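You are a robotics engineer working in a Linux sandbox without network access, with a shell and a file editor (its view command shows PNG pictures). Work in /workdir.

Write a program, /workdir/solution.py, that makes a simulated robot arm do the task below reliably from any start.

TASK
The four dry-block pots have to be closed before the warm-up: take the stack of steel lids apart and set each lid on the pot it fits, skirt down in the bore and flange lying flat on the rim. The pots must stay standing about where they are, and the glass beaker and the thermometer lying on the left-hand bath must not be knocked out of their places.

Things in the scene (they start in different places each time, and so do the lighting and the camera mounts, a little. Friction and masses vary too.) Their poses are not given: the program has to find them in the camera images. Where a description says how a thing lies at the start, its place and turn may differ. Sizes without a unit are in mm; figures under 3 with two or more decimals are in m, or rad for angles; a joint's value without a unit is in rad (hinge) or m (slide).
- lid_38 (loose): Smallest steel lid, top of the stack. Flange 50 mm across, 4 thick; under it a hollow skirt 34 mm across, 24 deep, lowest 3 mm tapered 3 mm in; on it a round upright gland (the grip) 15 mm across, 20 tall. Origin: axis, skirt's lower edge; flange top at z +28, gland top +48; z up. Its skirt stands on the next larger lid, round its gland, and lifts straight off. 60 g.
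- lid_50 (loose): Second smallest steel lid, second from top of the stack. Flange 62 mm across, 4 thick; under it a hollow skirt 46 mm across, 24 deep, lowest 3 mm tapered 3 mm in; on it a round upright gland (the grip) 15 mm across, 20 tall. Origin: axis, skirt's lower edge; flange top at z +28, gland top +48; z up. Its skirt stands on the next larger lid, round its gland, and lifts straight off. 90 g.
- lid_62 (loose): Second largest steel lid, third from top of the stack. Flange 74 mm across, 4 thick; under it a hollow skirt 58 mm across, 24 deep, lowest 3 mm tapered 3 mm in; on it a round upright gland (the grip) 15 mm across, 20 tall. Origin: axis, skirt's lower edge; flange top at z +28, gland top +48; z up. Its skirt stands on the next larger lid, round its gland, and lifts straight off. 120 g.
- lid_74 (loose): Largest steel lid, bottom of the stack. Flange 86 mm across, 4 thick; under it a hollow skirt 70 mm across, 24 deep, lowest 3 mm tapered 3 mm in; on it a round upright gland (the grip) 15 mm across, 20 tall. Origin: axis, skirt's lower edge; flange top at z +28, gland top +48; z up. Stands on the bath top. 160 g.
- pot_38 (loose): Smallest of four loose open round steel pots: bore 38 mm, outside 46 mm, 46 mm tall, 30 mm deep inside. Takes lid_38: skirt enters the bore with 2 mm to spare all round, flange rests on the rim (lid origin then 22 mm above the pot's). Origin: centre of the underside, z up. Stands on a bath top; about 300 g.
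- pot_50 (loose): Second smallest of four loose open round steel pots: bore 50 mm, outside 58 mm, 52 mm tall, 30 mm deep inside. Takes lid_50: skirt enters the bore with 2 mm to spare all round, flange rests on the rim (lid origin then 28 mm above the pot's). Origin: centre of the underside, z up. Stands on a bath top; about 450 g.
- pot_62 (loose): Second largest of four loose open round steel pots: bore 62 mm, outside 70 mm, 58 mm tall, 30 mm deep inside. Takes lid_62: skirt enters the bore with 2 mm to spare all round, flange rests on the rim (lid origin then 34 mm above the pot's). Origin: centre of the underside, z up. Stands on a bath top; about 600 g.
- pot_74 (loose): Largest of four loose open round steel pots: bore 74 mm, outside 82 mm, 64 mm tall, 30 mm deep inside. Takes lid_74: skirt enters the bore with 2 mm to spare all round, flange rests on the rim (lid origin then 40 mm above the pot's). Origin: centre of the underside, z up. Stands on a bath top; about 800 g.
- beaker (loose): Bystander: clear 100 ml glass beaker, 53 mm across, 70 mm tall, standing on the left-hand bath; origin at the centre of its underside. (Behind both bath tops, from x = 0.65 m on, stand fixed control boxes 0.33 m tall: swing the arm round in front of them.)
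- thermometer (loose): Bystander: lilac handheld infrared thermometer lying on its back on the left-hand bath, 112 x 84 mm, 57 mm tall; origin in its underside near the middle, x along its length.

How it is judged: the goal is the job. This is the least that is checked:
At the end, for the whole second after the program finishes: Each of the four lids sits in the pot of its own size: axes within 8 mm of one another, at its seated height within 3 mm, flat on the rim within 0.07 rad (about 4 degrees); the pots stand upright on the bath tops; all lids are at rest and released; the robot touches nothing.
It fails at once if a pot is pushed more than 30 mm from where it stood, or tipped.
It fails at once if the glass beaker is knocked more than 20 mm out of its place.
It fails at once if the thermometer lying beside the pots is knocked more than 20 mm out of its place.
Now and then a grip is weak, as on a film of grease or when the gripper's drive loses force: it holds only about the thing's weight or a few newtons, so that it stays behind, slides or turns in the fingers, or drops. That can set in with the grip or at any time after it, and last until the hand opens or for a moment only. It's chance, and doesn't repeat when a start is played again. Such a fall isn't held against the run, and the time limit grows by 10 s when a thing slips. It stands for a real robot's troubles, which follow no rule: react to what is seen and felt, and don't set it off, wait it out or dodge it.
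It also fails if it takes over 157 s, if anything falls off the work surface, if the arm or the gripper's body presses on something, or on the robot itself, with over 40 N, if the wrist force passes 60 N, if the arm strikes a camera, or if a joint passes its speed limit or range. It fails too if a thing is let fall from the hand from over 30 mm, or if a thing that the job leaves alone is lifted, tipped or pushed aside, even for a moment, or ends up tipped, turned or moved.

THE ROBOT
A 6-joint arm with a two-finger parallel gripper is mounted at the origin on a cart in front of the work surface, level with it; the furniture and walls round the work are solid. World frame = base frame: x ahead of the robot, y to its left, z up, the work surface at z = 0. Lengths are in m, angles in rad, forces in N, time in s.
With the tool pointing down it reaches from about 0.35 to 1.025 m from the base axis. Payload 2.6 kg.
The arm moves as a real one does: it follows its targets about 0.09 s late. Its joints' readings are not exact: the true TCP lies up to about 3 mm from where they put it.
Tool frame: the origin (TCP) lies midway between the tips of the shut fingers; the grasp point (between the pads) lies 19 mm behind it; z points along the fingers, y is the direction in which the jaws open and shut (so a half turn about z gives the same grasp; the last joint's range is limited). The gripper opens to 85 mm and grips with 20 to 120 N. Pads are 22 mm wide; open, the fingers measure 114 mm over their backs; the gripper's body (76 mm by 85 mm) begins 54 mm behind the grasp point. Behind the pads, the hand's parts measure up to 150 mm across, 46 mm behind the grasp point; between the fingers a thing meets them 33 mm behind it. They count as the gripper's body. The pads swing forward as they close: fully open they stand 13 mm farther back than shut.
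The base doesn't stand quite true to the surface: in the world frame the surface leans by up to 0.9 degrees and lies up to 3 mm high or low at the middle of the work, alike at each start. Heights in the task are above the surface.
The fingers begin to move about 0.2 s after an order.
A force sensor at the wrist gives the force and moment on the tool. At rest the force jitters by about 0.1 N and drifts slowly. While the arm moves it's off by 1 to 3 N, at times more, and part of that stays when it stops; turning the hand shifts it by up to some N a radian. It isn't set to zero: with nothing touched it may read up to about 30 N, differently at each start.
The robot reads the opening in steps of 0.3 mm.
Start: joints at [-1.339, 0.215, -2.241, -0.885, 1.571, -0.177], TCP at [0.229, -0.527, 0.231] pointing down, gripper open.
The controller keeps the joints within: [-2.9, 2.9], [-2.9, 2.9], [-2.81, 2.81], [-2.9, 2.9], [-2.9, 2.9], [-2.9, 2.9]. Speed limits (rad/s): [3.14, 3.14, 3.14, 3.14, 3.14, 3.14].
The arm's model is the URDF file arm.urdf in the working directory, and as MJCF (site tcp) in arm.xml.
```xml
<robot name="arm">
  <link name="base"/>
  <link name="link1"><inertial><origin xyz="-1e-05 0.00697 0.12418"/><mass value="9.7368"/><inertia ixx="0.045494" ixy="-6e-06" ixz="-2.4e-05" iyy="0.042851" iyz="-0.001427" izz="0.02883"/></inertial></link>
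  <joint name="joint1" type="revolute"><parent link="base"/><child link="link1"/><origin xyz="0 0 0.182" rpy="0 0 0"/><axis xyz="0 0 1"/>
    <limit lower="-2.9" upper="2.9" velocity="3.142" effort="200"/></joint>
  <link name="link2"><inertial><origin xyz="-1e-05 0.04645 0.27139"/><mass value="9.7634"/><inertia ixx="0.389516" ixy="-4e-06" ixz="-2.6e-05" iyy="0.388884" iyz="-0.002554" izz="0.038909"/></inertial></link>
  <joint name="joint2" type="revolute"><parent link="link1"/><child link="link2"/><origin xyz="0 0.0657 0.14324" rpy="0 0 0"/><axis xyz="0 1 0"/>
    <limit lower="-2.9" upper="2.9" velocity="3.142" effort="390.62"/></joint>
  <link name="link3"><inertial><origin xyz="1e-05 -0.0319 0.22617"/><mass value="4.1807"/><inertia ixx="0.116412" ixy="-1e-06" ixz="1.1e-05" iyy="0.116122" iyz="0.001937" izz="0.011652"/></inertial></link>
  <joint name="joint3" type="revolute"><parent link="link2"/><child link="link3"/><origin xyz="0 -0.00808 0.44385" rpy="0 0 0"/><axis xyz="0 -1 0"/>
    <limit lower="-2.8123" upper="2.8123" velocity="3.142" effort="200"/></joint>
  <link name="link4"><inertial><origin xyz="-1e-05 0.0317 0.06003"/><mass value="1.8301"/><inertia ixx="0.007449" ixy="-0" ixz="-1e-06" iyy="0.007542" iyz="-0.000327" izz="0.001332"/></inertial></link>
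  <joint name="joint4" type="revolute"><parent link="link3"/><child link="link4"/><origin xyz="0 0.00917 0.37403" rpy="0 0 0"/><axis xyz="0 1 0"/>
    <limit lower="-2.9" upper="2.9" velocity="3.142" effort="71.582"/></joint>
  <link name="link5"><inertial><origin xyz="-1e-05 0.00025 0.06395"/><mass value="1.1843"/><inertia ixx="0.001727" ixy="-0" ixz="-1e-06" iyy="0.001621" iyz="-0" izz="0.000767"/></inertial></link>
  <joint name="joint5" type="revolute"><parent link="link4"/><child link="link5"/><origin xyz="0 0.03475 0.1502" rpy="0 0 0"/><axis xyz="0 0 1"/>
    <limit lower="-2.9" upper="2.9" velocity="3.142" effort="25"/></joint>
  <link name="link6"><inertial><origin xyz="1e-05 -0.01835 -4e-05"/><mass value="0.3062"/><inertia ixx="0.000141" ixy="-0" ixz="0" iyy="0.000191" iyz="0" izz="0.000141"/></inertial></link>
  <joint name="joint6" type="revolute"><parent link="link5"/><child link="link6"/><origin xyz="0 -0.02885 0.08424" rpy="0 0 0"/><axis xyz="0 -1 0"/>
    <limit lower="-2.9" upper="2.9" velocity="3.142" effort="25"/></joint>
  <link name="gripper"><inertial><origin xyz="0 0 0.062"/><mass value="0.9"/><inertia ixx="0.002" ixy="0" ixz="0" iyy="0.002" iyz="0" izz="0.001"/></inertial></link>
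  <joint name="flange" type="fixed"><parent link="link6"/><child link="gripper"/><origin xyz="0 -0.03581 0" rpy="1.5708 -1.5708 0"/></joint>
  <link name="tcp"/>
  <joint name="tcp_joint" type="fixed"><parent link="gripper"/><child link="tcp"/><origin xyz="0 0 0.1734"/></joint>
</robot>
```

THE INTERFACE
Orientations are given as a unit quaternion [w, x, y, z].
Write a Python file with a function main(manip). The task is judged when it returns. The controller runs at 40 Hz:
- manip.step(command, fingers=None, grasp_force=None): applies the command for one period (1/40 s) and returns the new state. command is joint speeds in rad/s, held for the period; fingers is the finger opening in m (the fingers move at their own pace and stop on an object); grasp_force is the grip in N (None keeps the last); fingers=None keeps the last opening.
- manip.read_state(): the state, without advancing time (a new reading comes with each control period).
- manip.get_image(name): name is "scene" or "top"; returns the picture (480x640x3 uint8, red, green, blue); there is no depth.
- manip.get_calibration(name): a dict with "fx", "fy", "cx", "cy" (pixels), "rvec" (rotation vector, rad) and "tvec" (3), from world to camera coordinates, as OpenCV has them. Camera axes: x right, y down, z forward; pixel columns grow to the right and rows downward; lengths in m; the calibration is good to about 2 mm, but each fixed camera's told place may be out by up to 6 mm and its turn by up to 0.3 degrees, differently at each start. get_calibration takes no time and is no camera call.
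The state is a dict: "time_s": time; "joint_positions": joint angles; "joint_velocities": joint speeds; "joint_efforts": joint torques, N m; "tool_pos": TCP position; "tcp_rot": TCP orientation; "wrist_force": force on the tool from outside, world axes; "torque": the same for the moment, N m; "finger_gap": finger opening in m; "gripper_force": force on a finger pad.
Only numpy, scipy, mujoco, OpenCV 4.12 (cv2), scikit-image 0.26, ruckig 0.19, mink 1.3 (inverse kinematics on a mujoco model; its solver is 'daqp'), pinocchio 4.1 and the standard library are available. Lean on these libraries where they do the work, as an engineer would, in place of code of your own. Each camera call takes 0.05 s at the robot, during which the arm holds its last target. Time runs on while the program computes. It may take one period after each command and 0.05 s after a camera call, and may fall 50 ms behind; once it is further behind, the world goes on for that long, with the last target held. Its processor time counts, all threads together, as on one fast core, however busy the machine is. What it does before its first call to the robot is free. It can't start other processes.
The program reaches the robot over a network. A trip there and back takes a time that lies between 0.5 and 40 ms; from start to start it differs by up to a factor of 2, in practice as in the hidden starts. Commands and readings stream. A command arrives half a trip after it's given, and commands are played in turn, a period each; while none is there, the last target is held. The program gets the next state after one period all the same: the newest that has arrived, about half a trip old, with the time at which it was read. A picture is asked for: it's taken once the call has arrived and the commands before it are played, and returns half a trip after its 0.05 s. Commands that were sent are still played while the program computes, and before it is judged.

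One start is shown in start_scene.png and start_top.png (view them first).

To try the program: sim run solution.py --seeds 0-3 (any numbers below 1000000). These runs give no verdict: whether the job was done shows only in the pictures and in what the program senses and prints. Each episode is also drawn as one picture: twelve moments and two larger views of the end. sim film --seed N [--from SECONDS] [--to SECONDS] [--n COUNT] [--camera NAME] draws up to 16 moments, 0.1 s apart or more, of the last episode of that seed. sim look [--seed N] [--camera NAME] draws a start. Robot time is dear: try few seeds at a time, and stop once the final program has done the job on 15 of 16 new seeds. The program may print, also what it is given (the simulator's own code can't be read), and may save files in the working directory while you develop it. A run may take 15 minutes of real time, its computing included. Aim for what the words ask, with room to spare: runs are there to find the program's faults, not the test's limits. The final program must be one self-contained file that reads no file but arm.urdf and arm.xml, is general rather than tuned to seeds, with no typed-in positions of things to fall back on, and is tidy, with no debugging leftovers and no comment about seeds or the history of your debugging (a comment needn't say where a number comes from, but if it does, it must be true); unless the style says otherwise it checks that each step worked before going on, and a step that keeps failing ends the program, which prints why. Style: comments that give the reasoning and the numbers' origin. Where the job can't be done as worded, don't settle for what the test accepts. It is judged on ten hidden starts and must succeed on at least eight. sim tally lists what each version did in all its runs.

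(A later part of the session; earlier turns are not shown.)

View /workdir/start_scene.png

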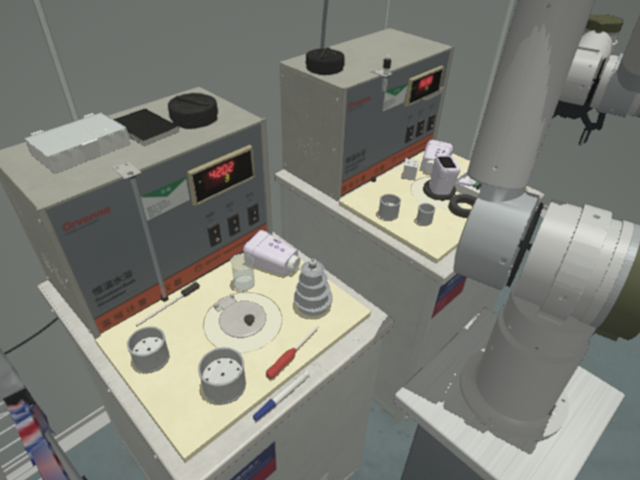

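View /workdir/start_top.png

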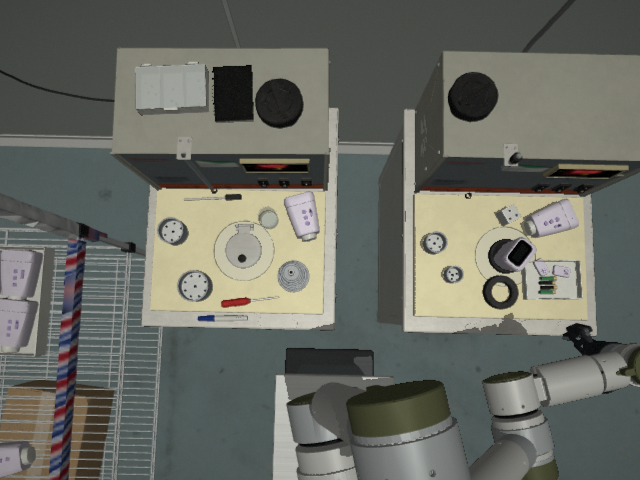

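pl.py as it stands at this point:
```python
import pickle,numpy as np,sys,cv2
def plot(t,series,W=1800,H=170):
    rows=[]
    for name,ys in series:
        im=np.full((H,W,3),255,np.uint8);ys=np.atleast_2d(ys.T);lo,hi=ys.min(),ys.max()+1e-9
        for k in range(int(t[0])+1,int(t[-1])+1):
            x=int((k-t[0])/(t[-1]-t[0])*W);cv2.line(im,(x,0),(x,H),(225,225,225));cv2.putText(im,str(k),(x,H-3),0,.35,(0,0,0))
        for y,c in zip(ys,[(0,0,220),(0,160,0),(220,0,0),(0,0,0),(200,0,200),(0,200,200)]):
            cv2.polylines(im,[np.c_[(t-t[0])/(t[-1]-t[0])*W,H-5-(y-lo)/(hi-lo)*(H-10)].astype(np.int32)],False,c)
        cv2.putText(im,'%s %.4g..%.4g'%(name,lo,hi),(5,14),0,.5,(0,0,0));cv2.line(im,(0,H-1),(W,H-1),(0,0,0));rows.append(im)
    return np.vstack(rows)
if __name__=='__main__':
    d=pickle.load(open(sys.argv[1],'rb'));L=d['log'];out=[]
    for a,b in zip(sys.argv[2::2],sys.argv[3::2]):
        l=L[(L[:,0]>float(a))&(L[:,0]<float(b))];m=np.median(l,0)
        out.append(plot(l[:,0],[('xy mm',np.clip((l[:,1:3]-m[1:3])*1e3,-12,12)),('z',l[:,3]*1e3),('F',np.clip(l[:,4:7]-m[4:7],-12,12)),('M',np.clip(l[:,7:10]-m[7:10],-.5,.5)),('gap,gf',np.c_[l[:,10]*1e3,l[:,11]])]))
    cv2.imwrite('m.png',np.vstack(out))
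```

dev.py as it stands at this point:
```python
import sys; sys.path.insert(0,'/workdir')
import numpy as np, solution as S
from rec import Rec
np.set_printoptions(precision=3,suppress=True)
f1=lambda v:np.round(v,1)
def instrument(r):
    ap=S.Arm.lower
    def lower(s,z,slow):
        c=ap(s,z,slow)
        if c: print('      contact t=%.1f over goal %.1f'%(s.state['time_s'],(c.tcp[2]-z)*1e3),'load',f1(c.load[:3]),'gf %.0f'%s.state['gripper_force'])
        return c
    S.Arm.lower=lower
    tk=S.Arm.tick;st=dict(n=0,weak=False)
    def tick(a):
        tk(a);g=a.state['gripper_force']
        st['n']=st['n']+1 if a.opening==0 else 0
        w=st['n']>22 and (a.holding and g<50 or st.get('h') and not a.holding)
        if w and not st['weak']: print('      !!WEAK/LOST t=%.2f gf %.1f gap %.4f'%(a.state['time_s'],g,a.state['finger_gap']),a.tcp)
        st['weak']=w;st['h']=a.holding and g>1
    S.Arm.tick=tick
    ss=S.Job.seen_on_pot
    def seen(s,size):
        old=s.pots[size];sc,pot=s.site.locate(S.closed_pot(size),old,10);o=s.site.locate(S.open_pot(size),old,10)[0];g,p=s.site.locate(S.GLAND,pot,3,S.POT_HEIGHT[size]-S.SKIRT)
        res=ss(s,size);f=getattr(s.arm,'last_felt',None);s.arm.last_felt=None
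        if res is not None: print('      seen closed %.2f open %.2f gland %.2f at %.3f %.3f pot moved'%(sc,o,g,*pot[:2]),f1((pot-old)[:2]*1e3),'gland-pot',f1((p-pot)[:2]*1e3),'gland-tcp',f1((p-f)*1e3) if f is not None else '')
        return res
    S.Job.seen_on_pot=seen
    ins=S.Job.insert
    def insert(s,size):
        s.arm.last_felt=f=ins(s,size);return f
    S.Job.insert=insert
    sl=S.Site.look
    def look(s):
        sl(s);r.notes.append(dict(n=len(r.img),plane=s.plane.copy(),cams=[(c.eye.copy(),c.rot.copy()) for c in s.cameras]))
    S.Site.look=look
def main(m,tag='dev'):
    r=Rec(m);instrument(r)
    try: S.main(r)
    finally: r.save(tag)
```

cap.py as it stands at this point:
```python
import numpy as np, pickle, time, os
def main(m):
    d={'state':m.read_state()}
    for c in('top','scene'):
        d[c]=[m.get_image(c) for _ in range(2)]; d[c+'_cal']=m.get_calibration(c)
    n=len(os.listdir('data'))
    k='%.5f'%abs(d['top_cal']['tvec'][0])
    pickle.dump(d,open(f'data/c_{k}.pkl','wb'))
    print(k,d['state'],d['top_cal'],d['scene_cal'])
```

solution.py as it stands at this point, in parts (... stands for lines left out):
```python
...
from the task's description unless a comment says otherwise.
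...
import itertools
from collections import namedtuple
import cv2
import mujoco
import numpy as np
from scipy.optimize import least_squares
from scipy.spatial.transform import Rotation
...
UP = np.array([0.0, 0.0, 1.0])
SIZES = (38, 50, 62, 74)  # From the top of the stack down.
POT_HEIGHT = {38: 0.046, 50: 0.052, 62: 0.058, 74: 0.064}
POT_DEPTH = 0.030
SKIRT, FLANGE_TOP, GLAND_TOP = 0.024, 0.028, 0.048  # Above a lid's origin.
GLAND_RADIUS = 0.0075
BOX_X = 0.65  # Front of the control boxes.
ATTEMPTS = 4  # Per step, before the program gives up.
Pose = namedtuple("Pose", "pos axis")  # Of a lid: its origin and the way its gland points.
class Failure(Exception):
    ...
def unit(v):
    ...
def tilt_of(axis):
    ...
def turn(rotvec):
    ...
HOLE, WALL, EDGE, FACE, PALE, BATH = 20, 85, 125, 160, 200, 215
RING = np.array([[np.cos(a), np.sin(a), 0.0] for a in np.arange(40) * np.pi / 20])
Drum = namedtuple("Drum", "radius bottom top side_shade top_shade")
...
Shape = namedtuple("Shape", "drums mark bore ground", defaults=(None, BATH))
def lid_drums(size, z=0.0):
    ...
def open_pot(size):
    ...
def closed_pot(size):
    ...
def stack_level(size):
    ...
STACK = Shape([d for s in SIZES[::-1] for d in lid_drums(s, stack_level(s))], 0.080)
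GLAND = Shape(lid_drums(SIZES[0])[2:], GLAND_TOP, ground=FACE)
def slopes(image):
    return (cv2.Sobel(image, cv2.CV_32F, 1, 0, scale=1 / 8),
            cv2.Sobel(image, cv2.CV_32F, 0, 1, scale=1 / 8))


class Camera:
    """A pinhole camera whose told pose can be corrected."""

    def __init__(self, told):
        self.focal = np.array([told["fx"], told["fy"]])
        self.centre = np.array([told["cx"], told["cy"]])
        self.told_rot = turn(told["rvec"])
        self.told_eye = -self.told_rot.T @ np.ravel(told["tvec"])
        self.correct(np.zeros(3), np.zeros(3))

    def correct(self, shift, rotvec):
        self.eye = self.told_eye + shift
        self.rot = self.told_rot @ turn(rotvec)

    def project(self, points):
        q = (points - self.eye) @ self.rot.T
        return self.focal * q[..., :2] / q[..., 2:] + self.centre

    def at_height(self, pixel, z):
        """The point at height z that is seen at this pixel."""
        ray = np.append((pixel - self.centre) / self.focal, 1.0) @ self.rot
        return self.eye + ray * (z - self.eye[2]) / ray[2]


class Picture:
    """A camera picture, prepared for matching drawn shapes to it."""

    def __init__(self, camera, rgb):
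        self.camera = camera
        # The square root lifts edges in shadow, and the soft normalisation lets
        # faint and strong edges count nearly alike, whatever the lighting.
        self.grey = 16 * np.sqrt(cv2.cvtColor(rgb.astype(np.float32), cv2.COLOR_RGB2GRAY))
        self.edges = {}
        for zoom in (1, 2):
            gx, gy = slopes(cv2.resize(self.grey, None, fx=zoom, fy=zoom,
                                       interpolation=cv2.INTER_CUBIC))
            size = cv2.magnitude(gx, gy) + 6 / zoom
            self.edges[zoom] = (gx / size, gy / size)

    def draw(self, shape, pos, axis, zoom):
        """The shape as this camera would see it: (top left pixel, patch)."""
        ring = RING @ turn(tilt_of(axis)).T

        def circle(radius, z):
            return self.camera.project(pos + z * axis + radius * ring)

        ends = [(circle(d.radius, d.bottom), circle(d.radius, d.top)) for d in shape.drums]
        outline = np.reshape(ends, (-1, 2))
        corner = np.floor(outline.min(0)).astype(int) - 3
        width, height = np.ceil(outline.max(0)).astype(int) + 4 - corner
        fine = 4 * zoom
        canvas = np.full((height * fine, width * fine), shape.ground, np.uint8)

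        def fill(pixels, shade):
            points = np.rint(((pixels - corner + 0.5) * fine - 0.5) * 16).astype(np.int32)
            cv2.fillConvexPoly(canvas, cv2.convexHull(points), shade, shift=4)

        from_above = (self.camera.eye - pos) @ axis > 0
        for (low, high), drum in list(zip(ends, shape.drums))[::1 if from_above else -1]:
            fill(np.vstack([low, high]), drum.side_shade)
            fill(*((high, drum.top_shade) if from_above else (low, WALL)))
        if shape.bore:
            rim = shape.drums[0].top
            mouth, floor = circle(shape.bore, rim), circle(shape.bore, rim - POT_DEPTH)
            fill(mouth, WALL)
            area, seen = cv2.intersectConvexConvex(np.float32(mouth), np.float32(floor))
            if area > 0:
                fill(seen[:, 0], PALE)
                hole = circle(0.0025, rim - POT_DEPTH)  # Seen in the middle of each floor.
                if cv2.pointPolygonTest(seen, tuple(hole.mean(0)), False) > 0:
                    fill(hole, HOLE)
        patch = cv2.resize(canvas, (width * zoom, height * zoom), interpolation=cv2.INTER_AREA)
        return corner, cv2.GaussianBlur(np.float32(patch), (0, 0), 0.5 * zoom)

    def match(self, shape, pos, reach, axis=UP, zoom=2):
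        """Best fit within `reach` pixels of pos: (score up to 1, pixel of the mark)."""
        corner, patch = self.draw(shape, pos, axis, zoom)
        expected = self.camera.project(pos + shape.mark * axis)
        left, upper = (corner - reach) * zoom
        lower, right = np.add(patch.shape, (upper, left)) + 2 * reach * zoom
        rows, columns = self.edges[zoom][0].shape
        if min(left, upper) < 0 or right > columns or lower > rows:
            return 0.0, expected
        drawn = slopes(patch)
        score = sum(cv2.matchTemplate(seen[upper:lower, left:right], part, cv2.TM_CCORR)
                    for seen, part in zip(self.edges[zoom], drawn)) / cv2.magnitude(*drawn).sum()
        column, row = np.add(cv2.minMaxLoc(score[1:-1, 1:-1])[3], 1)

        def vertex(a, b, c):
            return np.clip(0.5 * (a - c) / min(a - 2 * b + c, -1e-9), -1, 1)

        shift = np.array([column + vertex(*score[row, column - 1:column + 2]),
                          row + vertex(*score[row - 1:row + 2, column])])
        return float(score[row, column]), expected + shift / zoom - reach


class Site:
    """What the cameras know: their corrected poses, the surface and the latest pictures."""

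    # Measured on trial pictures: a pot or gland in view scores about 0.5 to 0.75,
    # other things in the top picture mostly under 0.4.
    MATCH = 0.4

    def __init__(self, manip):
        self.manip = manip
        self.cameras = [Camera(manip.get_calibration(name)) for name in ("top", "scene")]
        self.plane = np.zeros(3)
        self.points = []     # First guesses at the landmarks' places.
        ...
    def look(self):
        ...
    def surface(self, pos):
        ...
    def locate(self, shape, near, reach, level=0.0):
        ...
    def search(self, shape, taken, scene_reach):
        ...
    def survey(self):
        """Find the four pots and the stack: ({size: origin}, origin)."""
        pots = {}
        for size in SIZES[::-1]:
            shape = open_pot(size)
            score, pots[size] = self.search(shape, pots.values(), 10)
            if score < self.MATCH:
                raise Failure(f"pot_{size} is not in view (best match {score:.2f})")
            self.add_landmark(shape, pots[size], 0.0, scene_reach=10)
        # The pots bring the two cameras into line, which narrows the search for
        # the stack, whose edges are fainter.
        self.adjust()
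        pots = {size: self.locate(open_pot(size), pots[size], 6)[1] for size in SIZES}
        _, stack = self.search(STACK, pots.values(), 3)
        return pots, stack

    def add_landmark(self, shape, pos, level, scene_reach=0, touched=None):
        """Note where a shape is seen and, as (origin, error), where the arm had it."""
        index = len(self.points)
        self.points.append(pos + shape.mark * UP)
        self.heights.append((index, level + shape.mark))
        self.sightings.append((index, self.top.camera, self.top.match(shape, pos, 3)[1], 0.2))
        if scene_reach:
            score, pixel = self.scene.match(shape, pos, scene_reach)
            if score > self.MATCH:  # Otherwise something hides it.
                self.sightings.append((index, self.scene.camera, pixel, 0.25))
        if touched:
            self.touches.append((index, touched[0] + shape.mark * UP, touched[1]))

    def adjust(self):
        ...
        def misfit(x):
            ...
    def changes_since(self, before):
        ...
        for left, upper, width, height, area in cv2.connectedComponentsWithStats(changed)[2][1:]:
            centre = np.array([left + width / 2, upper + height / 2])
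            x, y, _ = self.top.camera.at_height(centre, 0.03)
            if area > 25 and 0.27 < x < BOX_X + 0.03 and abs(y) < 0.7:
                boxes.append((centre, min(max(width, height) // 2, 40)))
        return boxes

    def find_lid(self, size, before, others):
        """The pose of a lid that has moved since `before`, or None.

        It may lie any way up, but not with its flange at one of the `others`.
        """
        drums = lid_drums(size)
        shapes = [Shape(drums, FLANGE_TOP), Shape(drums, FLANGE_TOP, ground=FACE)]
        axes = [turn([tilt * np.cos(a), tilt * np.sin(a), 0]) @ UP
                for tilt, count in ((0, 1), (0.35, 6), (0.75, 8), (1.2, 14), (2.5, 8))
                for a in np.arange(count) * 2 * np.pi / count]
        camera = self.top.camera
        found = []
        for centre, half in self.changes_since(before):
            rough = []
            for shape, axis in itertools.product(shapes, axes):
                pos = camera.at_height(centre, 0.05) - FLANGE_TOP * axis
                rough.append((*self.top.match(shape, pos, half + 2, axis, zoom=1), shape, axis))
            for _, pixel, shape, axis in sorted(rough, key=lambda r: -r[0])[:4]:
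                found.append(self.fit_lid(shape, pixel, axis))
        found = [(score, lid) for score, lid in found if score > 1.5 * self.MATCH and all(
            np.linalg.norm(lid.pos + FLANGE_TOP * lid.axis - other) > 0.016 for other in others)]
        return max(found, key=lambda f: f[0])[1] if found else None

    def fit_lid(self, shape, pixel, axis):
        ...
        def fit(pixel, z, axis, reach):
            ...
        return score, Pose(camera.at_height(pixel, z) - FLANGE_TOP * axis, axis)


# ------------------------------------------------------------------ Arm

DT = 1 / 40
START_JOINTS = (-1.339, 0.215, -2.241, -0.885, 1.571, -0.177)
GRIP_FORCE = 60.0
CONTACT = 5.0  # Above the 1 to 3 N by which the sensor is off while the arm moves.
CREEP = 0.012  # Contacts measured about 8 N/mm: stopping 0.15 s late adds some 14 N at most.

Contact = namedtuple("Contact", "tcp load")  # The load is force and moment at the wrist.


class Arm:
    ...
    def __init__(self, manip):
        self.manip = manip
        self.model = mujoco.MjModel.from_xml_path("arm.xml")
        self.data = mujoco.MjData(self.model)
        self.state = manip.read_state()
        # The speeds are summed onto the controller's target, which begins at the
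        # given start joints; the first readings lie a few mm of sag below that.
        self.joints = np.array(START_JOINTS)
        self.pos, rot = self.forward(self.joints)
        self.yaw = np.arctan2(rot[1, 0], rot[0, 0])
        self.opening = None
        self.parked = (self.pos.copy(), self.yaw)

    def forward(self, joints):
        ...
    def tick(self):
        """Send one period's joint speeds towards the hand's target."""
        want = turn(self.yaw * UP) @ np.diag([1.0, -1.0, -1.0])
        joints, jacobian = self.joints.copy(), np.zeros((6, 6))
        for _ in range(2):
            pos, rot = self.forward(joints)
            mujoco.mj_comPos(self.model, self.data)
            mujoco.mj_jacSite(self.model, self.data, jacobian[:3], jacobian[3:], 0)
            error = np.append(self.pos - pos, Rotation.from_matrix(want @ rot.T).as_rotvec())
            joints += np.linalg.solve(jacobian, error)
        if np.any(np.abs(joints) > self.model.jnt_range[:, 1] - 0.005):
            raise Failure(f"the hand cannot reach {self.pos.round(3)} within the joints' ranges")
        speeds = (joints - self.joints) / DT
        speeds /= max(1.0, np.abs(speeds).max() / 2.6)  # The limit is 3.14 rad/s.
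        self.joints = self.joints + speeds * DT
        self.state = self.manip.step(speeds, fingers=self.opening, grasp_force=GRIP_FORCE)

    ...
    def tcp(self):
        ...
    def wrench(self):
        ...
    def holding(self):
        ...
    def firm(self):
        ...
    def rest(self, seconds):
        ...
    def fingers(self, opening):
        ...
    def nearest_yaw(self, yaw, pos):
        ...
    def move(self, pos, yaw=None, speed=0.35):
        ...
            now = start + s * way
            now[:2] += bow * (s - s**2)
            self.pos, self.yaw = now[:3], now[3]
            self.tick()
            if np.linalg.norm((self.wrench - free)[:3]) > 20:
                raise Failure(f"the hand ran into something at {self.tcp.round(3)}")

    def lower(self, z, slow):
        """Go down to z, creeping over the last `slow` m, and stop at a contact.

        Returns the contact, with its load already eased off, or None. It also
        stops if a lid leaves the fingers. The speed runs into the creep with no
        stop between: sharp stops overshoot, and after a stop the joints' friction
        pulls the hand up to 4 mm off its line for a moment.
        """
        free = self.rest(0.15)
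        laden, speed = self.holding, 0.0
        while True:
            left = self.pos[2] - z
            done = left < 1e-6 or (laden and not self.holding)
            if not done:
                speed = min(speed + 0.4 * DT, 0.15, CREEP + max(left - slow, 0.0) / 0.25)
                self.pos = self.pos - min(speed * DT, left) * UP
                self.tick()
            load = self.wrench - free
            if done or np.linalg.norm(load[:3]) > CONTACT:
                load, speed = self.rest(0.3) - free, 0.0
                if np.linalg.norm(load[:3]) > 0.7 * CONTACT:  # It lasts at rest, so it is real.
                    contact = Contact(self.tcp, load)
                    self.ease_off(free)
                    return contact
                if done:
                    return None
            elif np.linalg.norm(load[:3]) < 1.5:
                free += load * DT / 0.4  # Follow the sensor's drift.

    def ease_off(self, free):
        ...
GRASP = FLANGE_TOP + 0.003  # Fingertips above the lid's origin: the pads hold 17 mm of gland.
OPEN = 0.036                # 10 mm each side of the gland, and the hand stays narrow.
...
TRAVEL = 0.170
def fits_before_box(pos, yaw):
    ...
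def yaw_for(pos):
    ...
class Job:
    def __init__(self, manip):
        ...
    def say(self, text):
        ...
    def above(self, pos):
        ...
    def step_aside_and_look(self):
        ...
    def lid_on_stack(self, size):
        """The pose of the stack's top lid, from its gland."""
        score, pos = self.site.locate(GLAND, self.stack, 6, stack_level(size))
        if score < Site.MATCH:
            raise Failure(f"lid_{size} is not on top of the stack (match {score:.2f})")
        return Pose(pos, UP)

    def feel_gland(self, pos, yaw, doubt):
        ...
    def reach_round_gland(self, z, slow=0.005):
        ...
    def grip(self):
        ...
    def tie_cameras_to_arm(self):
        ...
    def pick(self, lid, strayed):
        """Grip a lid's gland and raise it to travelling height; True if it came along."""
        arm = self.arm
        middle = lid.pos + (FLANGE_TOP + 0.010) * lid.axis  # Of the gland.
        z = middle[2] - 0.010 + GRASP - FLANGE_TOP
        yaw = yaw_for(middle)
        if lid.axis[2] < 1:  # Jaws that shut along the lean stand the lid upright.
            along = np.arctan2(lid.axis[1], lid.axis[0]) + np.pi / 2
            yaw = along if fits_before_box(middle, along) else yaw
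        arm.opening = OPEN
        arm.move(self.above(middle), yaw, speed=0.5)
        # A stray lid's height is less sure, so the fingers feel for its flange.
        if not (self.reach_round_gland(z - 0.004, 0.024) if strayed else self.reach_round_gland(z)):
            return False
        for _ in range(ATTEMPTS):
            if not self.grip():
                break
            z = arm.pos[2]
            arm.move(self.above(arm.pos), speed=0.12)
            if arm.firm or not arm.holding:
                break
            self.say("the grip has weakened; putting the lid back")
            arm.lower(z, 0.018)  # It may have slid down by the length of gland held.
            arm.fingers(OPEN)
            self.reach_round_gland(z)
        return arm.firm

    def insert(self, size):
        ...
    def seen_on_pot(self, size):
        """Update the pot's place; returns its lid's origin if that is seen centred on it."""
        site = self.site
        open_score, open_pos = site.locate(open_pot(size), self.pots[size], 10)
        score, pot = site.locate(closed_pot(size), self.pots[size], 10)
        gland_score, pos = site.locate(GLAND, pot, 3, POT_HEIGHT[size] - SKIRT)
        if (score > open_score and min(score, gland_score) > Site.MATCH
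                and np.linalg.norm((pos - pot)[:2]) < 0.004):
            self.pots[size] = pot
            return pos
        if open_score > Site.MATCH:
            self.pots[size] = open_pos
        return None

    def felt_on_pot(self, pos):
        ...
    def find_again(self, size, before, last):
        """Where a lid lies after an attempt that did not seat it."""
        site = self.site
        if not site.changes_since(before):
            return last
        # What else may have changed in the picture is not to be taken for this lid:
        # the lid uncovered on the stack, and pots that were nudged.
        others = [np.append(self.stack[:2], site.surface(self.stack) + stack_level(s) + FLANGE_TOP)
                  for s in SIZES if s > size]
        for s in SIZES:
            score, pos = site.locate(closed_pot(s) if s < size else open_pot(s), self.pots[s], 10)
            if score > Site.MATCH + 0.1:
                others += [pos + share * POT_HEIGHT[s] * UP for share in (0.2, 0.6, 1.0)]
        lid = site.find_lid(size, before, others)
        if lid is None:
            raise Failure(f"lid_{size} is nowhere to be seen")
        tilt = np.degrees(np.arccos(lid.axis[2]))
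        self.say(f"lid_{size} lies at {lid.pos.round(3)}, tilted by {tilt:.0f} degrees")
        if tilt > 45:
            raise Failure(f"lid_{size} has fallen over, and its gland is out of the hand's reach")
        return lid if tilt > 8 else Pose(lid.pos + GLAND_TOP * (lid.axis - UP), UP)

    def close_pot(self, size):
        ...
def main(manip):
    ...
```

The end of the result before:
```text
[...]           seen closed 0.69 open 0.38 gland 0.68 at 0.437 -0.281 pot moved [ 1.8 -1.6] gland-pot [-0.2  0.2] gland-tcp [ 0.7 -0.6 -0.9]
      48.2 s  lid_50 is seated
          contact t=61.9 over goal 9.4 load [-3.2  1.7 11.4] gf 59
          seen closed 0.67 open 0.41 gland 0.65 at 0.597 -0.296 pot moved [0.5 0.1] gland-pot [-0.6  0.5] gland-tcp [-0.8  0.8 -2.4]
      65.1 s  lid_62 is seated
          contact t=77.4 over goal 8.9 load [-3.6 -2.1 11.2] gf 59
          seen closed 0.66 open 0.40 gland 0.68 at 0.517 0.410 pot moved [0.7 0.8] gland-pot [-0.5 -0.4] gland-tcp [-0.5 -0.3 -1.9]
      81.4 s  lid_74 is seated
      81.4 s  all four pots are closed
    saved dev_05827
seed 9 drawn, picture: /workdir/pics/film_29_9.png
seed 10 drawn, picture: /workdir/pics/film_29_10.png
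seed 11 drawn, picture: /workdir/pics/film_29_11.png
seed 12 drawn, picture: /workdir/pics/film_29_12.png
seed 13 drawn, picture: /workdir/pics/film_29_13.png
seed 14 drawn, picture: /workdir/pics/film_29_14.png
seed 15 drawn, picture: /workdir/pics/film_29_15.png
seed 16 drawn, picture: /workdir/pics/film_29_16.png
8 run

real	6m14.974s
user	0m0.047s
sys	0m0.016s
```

```bash
cd /workdir; cat > t4.py <<'E'
import pickle,numpy as np,cv2,solution as S
from pl import plot
out=[]
for f,a,b in[('dev_06771',33,44),('dev_04931',53,58),('dev_03842',33,38),('dev_06736',69,81)]:
    L=pickle.load(open(f'data/{f}.pkl','rb'))['log'];l=L[(L[:,0]>a)&(L[:,0]<b)]
    out.append(plot(l[:,0],[('gf,z,Fz*5',np.c_[l[:,11],l[:,3]*400,np.clip((l[:,6]-np.median(l[:,6]))*5+20,0,80)])],H=200))
row=[]
for f,k,p in[('dev_07293',0,None),('dev_07293',1,None),('dev_07293',2,None),('dev_07293',3,None),('dev_07293',4,None),('dev_06736',2,(.413,.145,.05))]:
    d=pickle.load(open(f'data/{f}.pkl','rb'));L=d['log']
    if p is None: p=L[np.argmax(L[:,11]>30),1:4]*[1,1,.5];print(p)
    o=S.Camera(d['cal']['top']).project(np.array(p)).round().astype(int)-25
    row.append(cv2.resize(d['img'][2*k][2][o[1]:o[1]+50,o[0]:o[0]+50,::-1],(300,300),interpolation=cv2.INTER_CUBIC))
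out.append(np.hstack(row))
L=pickle.load(open('data/dev_07293.pkl','rb'))['log'];l=L[(L[:,0]>7)&(L[:,0]<15)];m=np.median(l,0)
out.append(plot(l[:,0],[('xy',(l[:,1:3]-m[1:3]).clip(-.005,.005)),('F',l[:,4:7]-m[4:7]),('M',l[:,7:10]-m[7:10]),('gap',l[:,10:12]*[1000,1])],H=150))
cv2.imwrite('m.png',np.vstack(out))
for n in pickle.load(open('data/dev_07293.pkl','rb'))['notes']: print(n['plane'],n['cams'][0][0])
E
python t4.py
```

View /workdir/m.png

View /workdir/pics/film_29_14.png

```text
[0.53030087 0.41244836 0.05813205]
[0.53030087 0.41244836 0.05813205]
[0.53030087 0.41244836 0.05813205]
[0.53030087 0.41244836 0.05813205]
[0.53030087 0.41244836 0.05813205]
[0. 0. 0.] [0.26589281 0.04824522 1.36928716]
[-1.38027073e-05  2.43473731e-04  9.14968131e-03] [0.26653596 0.04798693 1.36859164]
[-0.00066639  0.00034483  0.0045665 ] [0.2678565  0.04494589 1.36880714]
[-0.00070406  0.00212495  0.00402462] [0.26796398 0.04498607 1.36850614]
[-0.00170561  0.00354618  0.00612199] [0.26762311 0.04514369 1.36801847]
[-0.00195194  0.00412997  0.00634661] [0.26766367 0.04516666 1.36791236]
```

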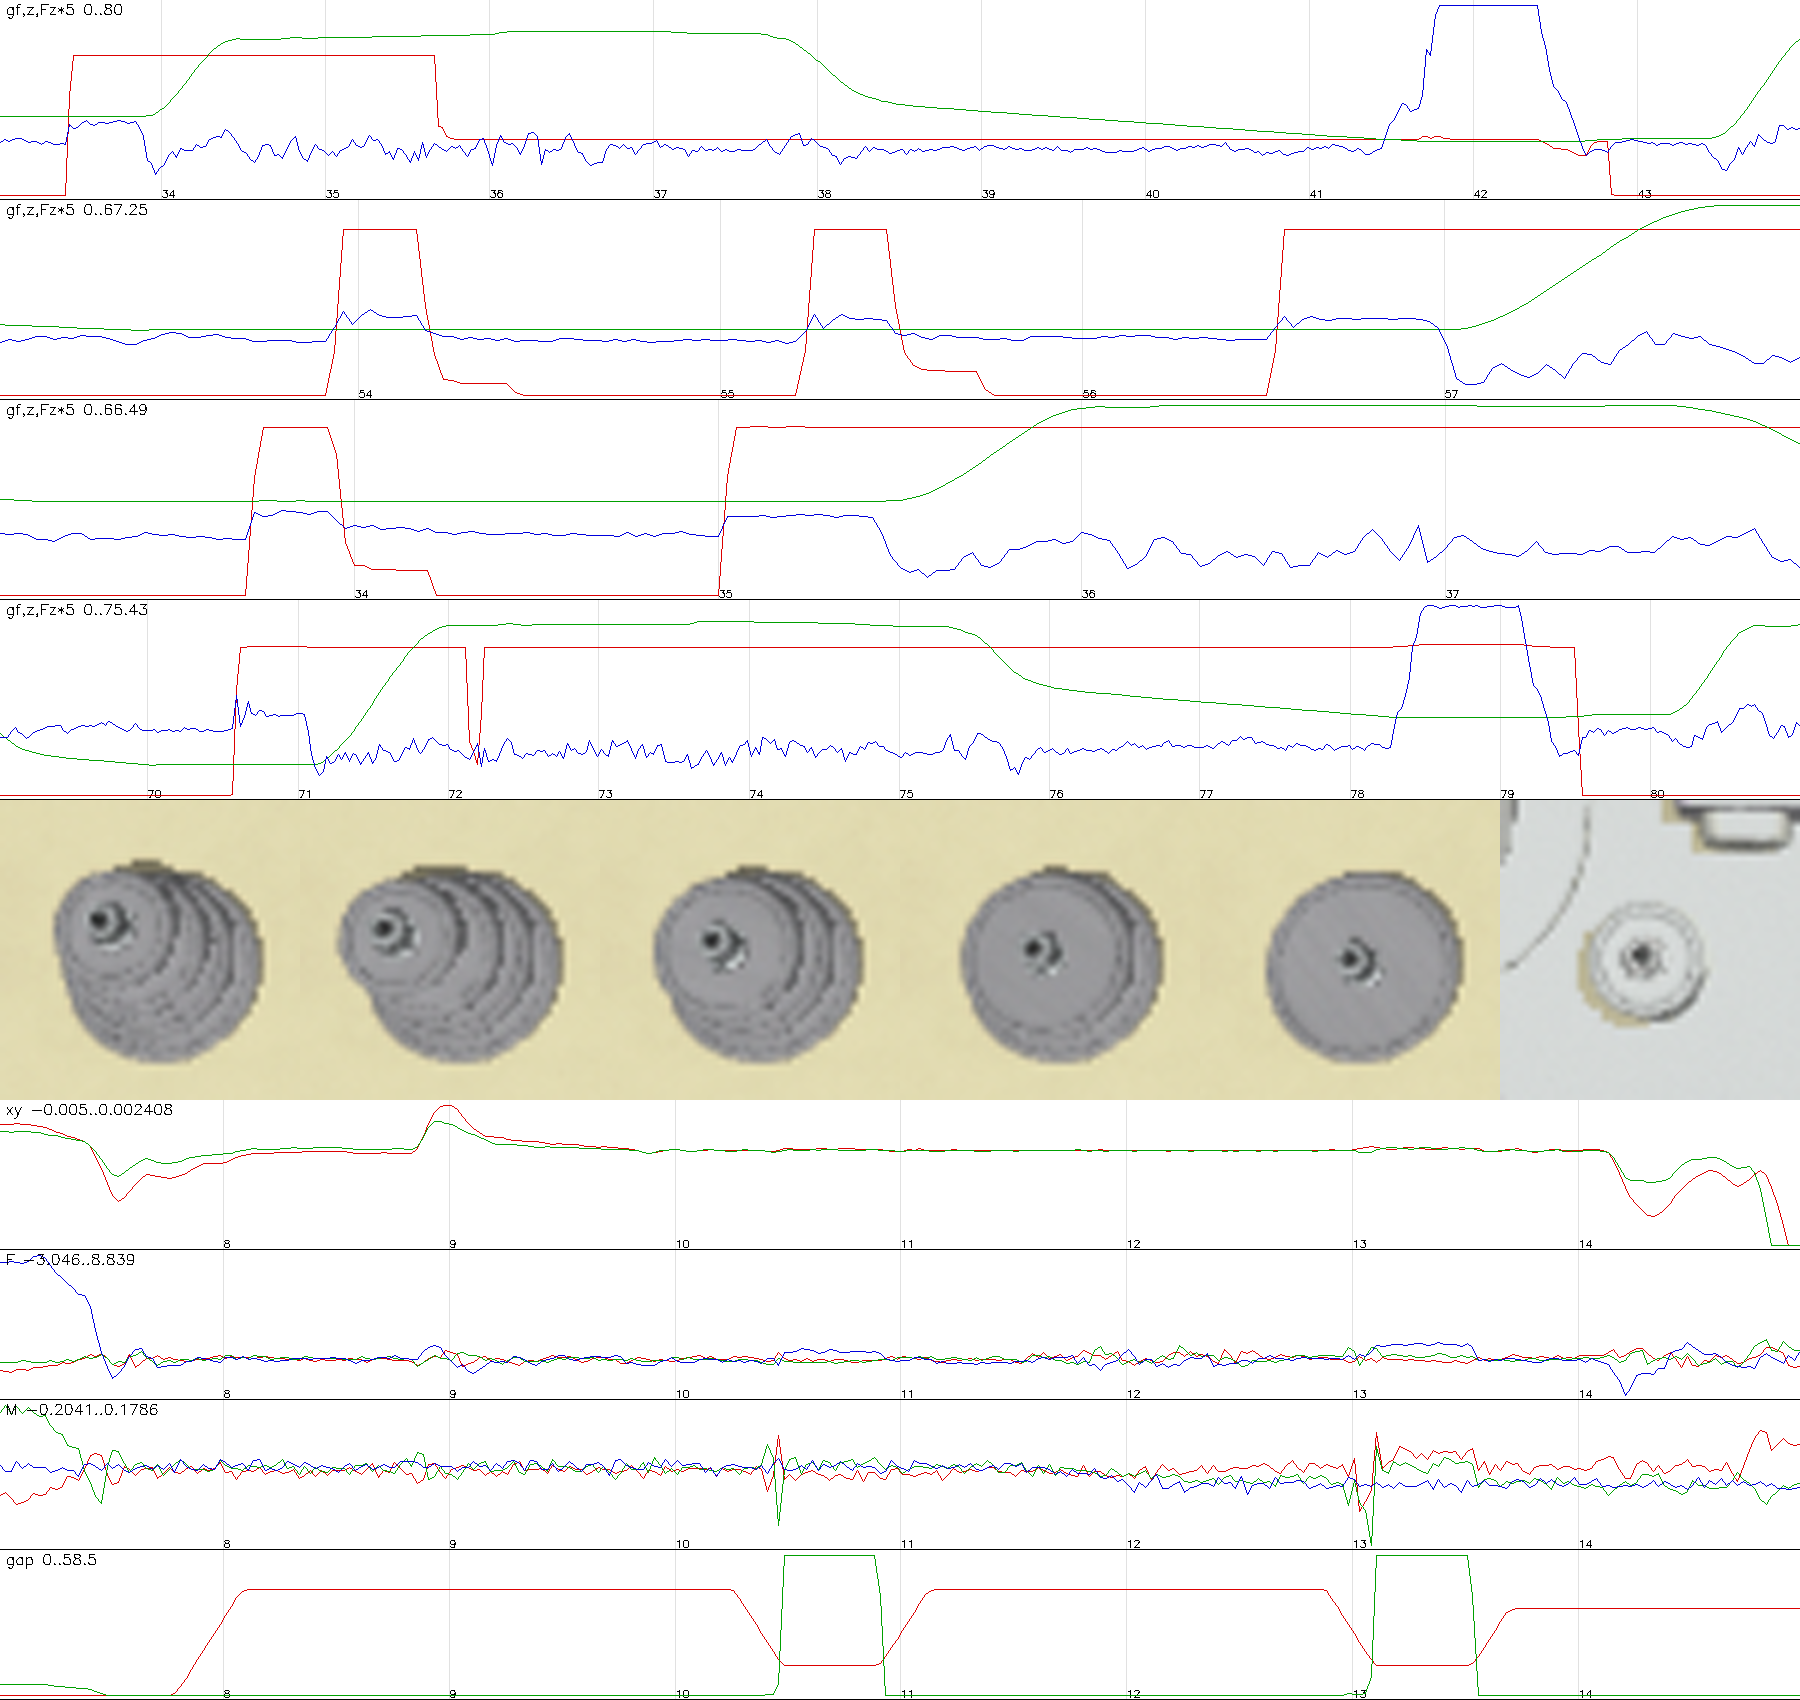

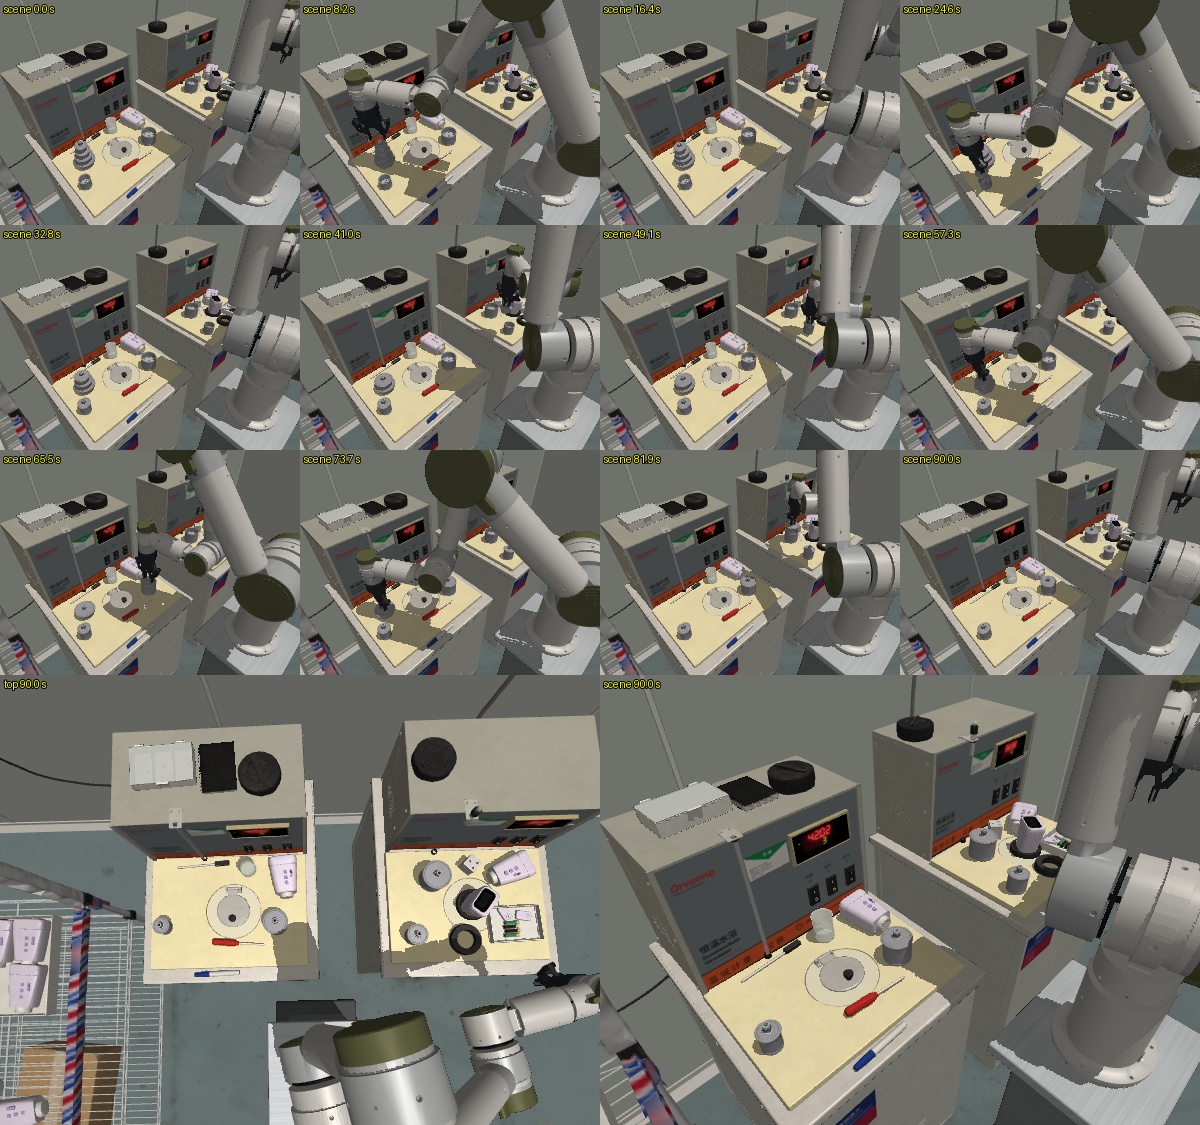

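```bash
cd /workdir; python - <<'E'
s=open('solution.py').read()
def R(a,b):
    global s
    assert s.count(a)==1,(s.count(a),a); s=s.replace(a,b)
R("GRIP_FORCE = 60.0\n","GRIP_FORCE, FULL_GRIP = 60.0, 120.0\n")
R("        self.opening = None\n","        self.opening, self.force = None, GRIP_FORCE\n")
R("grasp_force=GRIP_FORCE)","grasp_force=self.force)")
R('''        self.state = self.manip.step(speeds, fingers=self.opening, grasp_force=self.force)
''','''        was_firm = self.firm
        self.state = self.manip.step(speeds, fingers=self.opening, grasp_force=self.force)
        # A grip that weakens is answered with all the force there is, until the hand opens.
        if self.opening:
            self.force = GRIP_FORCE
        elif was_firm and not self.firm:
            self.force = FULL_GRIP
''')
R('''    def lower(self, z, slow):''','''    def lift(self, z):
        """Rise gently to z with a lid, and stop early if the grip gives."""
        speed = 0.0
        while (left := z - self.pos[2]) > 1e-4 and (self.firm or speed > 0):
            change = 0.5 * DT if self.firm else -1.0 * DT
            speed = np.clip(speed + change, 0.0, min(0.2, np.sqrt(2 * 0.5 * left)))
            self.pos = self.pos + min(speed * DT, left) * UP
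            self.tick()

    def lower(self, z, slow):''')
R('''            arm.move(self.above(arm.pos), speed=0.12)
            if arm.firm or not arm.holding:
                break
''','''            travel = self.above(arm.pos)[2]
            arm.lift(travel)
            if not arm.holding:
                break
            if arm.firm and arm.pos[2] > travel - 0.001:
                return True
''')
R('''            self.reach_round_gland(z)
        return arm.firm
''','''            self.reach_round_gland(z)
        return False
''')
R('''    # Measured on trial pictures: a pot or gland in view scores about 0.5 to 0.75,
    # other things in the top picture mostly under 0.4.
    MATCH = 0.4
''','''    # On trial pictures a pot or gland in view scored 0.42 to 0.76. Under FAINT the
    # thing is not there; over CLEAR the match is good enough to measure with.
    FAINT, CLEAR = 0.3, 0.4
''')
R("if score < self.MATCH:","if score < self.FAINT:")
R("if score > self.MATCH:  #","if score > self.CLEAR:  #")
R("score > 1.5 * self.MATCH","score > 2 * self.FAINT")
R("if score < Site.MATCH:","if score < Site.FAINT:")
R("min(score, gland_score) > Site.MATCH","min(score, gland_score) > Site.FAINT")
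R("open_score > Site.MATCH","open_score > Site.CLEAR")
R("Site.MATCH + 0.1","Site.CLEAR + 0.1")
R("def find_lid(self, size, before, others):","def find_lid(self, size, boxes, others):")
R("""The pose of a lid that has moved since `before`, or None.""","""The pose of a lid that lies in one of the top picture's boxes, or None.""")
R("for centre, half in self.changes_since(before):","for centre, half in boxes:")
R('''        if not site.changes_since(before):
            return last
''','''        boxes = site.changes_since(before)
        if not boxes:
            return last
        boxes.append((site.top.camera.project(last.pos + FLANGE_TOP * last.axis), 4))
''')
R("site.find_lid(size, before, others)","site.find_lid(size, boxes, others)")
open('solution.py','w').write(s)
s=open('dev.py').read()
R("a.opening==0 else 0","a.opening==0 and a.state['time_s']>5 else 0")
open('dev.py','w').write(s)
E
cat > cap.py <<'E'
import pickle
def main(m):
    d={}
    for c in('top','scene'):
        d[c]=[m.get_image(c)]; d[c+'_cal']=m.get_calibration(c)
    k='%.6f'%abs(d['top_cal']['tvec'][0]); pickle.dump(d,open(f'data/c_{k}.pkl','wb')); print(k)
E
sim run cap.py --seeds 100-123 | grep -v peaks | grep -v printed | paste - - | awk '{print $2,$NF}' > keys.txt
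cat > t3.py <<'E'
import solution as S,pickle,time,numpy as np
np.set_printoptions(precision=3,suppress=True,linewidth=200)
class F:
    def __init__(s,d): s.d=d
    def get_calibration(s,n): return s.d[n+'_cal']
    def get_image(s,n): return s.d[n][0]
for l in open('keys.txt'):
    i,k=l.split()
    if not k.startswith('0.'): continue
    s=S.Site(F(pickle.load(open(f'data/c_{k}.pkl','rb'))));p,st=s.survey()
    print(i,np.array(list(p.values()))[:,:2].ravel(),st[:2],np.array([s.locate(S.open_pot(z),p[z],2)[0] for z in p]).round(2),'stack %.2f %.2f gland %.2f'%(s.top.match(S.STACK,st,2)[0],s.scene.match(S.STACK,st,3)[0],s.locate(S.GLAND,st,6,.084)[0]))
E
OMP_NUM_THREADS=1 python t3.py
```

```bash
cd /workdir; cat > t5.py <<'E'
import solution as S,pickle,time,numpy as np,sys
np.set_printoptions(precision=1,suppress=True,linewidth=200)
def site(d,k):
    class F:
        def get_calibration(s,n): return d['cal'][n]
        def get_image(s,n): return d['img'][2*k+(n=='scene')][2]
    s=S.Site(F());n=d['notes'][k];s.plane=n['plane']
    for c,(e,r) in zip(s.cameras,n['cams']): c.eye,c.rot=e,r
    return s
if __name__=='__main__':
  for f in '06771 04931 05351 03842 07293 06736'.split():
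    d=pickle.load(open(f'data/dev_{f}.pkl','rb'));L=d['log'];st=L[np.argmax(L[:,11]>30),1:4]
    for k,size in enumerate(S.SIZES):
        s=site(d,k+2 if k else 1) if False else site(d,k+1)
        p=s.locate(S.GLAND,st,6,S.stack_level(size))[1];t=time.time()
        others=[np.append(st[:2],s.surface(st)+S.stack_level(z)+.028) for z in S.SIZES if z>size]
        l=s.find_lid(size,[(s.top.camera.project(p+.028*S.UP)+[2,1],4)],others)
        print(f,size,None if l is None else ((l.pos+.048*l.axis-p-.048*S.UP)*1e3,round(np.degrees(np.arccos(l.axis[2])))),round(time.time()-t,1))
E
OMP_NUM_THREADS=1 python t5.py
```

```text
100: [ 0.523  0.361  0.484 -0.335  0.384  0.334  0.59  -0.289] [0.415 0.153] [0.68 0.68 0.67 0.68] stack 0.54 0.60 gland 0.60
101: [ 0.401 -0.25   0.574  0.139  0.523  0.44   0.405  0.377] [ 0.51  -0.333] [0.7  0.64 0.68 0.68] stack 0.55 0.57 gland 0.71
102: [ 0.435 -0.26   0.565  0.347  0.594 -0.403  0.427  0.107] [0.503 0.456] [0.6  0.63 0.63 0.56] stack 0.51 0.44 gland 0.63
103: [ 0.454  0.097  0.364  0.365  0.543  0.414  0.483 -0.297] [ 0.358 -0.309] [0.61 0.7  0.72 0.72] stack 0.61 0.52 gland 0.64
104: [ 0.534 -0.327  0.533  0.417  0.439  0.154  0.375 -0.296] [0.417 0.389] [0.68 0.73 0.66 0.71] stack 0.63 0.38 gland 0.65
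105: [ 0.561  0.112  0.452 -0.307  0.45   0.411  0.569 -0.269] [0.548 0.454] [0.72 0.75 0.75 0.75] stack 0.58 0.48 gland 0.72
106: [ 0.479 -0.323  0.573 -0.351  0.373  0.285  0.444  0.122] [0.539 0.385] [0.55 0.64 0.57 0.46] stack 0.48 0.47 gland 0.62
107: [ 0.528 -0.361  0.468 -0.305  0.453  0.119  0.382  0.338] [0.44  0.439] [0.63 0.65 0.61 0.63] stack 0.52 0.58 gland 0.64
108: [ 0.392  0.336  0.542 -0.375  0.426 -0.311  0.527  0.404] [0.447 0.123] [0.68 0.71 0.7  0.7 ] stack 0.58 0.50 gland 0.68
109: [ 0.517  0.456  0.418 -0.336  0.451  0.369  0.532 -0.337] [0.416 0.133] [0.69 0.74 0.7  0.74] stack 0.51 0.51 gland 0.60
110: [ 0.507  0.446  0.435  0.09   0.368  0.446  0.493 -0.291] [ 0.377 -0.332] [0.67 0.6  0.67 0.54] stack 0.52 0.31 gland 0.54
111: [ 0.388  0.163  0.372  0.247  0.532 -0.325  0.388 -0.293] [0.482 0.402] [0.37 0.51 0.6  0.58] stack 0.50 0.40 gland 0.54
112: [ 0.356  0.428  0.414  0.088  0.488  0.423  0.574 -0.285] [ 0.45  -0.332] [0.68 0.56 0.68 0.64] stack 0.48 0.59 gland 0.59
113: [ 0.42   0.141  0.427  0.396  0.555  0.433  0.461 -0.332] [ 0.557 -0.273] [0.66 0.75 0.75 0.72] stack 0.58 0.55 gland 0.69
114: [ 0.557 -0.315  0.444  0.097  0.465 -0.296  0.424  0.383] [0.532 0.426] [0.67 0.61 0.67 0.67] stack 0.46 0.54 gland 0.68
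115: [ 0.387 -0.289  0.412  0.153  0.407  0.441  0.519  0.368] [ 0.502 -0.327] [0.75 0.65 0.74 0.7 ] stack 0.57 0.63 gland 0.67
116: [ 0.543  0.421  0.361 -0.265  0.411  0.128  0.43   0.389] [ 0.487 -0.298] [0.74 0.69 0.59 0.71] stack 0.43 0.54 gland 0.63
Traceback (most recent call last):
  File "/workdir/t3.py", line 10, in <module>
    s=S.Site(F(pickle.load(open(f'data/c_{k}.pkl','rb'))));p,st=s.survey()
                                                                ~~~~~~~~^^
  File "/workdir/solution.py", line 255, in survey
    raise Failure(f"pot_{size} is not in view (best match {score:.2f})")
solution.Failure: pot_38 is not in view (best match 0.22)
```

```text
06771 38 (array([-0.1,  0.3,  0.2]), 4) 1.2
06771 50 (array([ 0.3, -1. , -3.7]), 10) 1.4
06771 62 (array([ 0.1, -0.2, -1.1]), 4) 1.4
06771 74 (array([-0.1,  0.1,  0.9]), 4) 1.7
04931 38 (array([ 0.4,  0.5, -3.1]), 4) 1.4
04931 50 (array([ 0.1,  0.4, -2.4]), 4) 1.6
04931 62 (array([ 0.1,  0. , -1.8]), 5) 1.9
04931 74 (array([  7.7,   8.1, -54.2]), 157) 2.0
05351 38 (array([ 0.1,  0.1, -0.9]), 4) 1.4
05351 50 (array([0. , 0. , 0.6]), 4) 1.5
05351 62 (array([-0.2,  0. ,  1. ]), 4) 1.6
05351 74 (array([-0.2, -0. ,  2.2]), 5) 1.9
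03842 38 (array([ 0.1, -0.4, -2. ]), 3) 1.4
03842 50 (array([-0. , -0.1, -0.1]), 2) 1.5
03842 62 (array([-0.1,  0.2,  0.4]), 2) 1.8
03842 74 (array([-0.1,  0.5,  1.7]), 2) 1.9
07293 38 (array([ 0.3,  0.1, -1.2]), 3) 1.6
07293 50 (array([ 0.1, -0. , -0.5]), 0) 1.8
07293 62 (array([ 0.3,  0.1, -0.6]), 0) 1.5
07293 74 (array([ 0.4, -0.4, -1.1]), 2) 1.6
06736 38 (array([ 0.1,  0.8, -3. ]), 0) 1.2
06736 50 (array([ 0. ,  0.2, -1.4]), 2) 1.3
06736 62 (array([ 0.1,  0.4, -1.4]), 0) 1.6
06736 74 (array([ 0.1,  0.2, -0.8]), 0) 1.7
```

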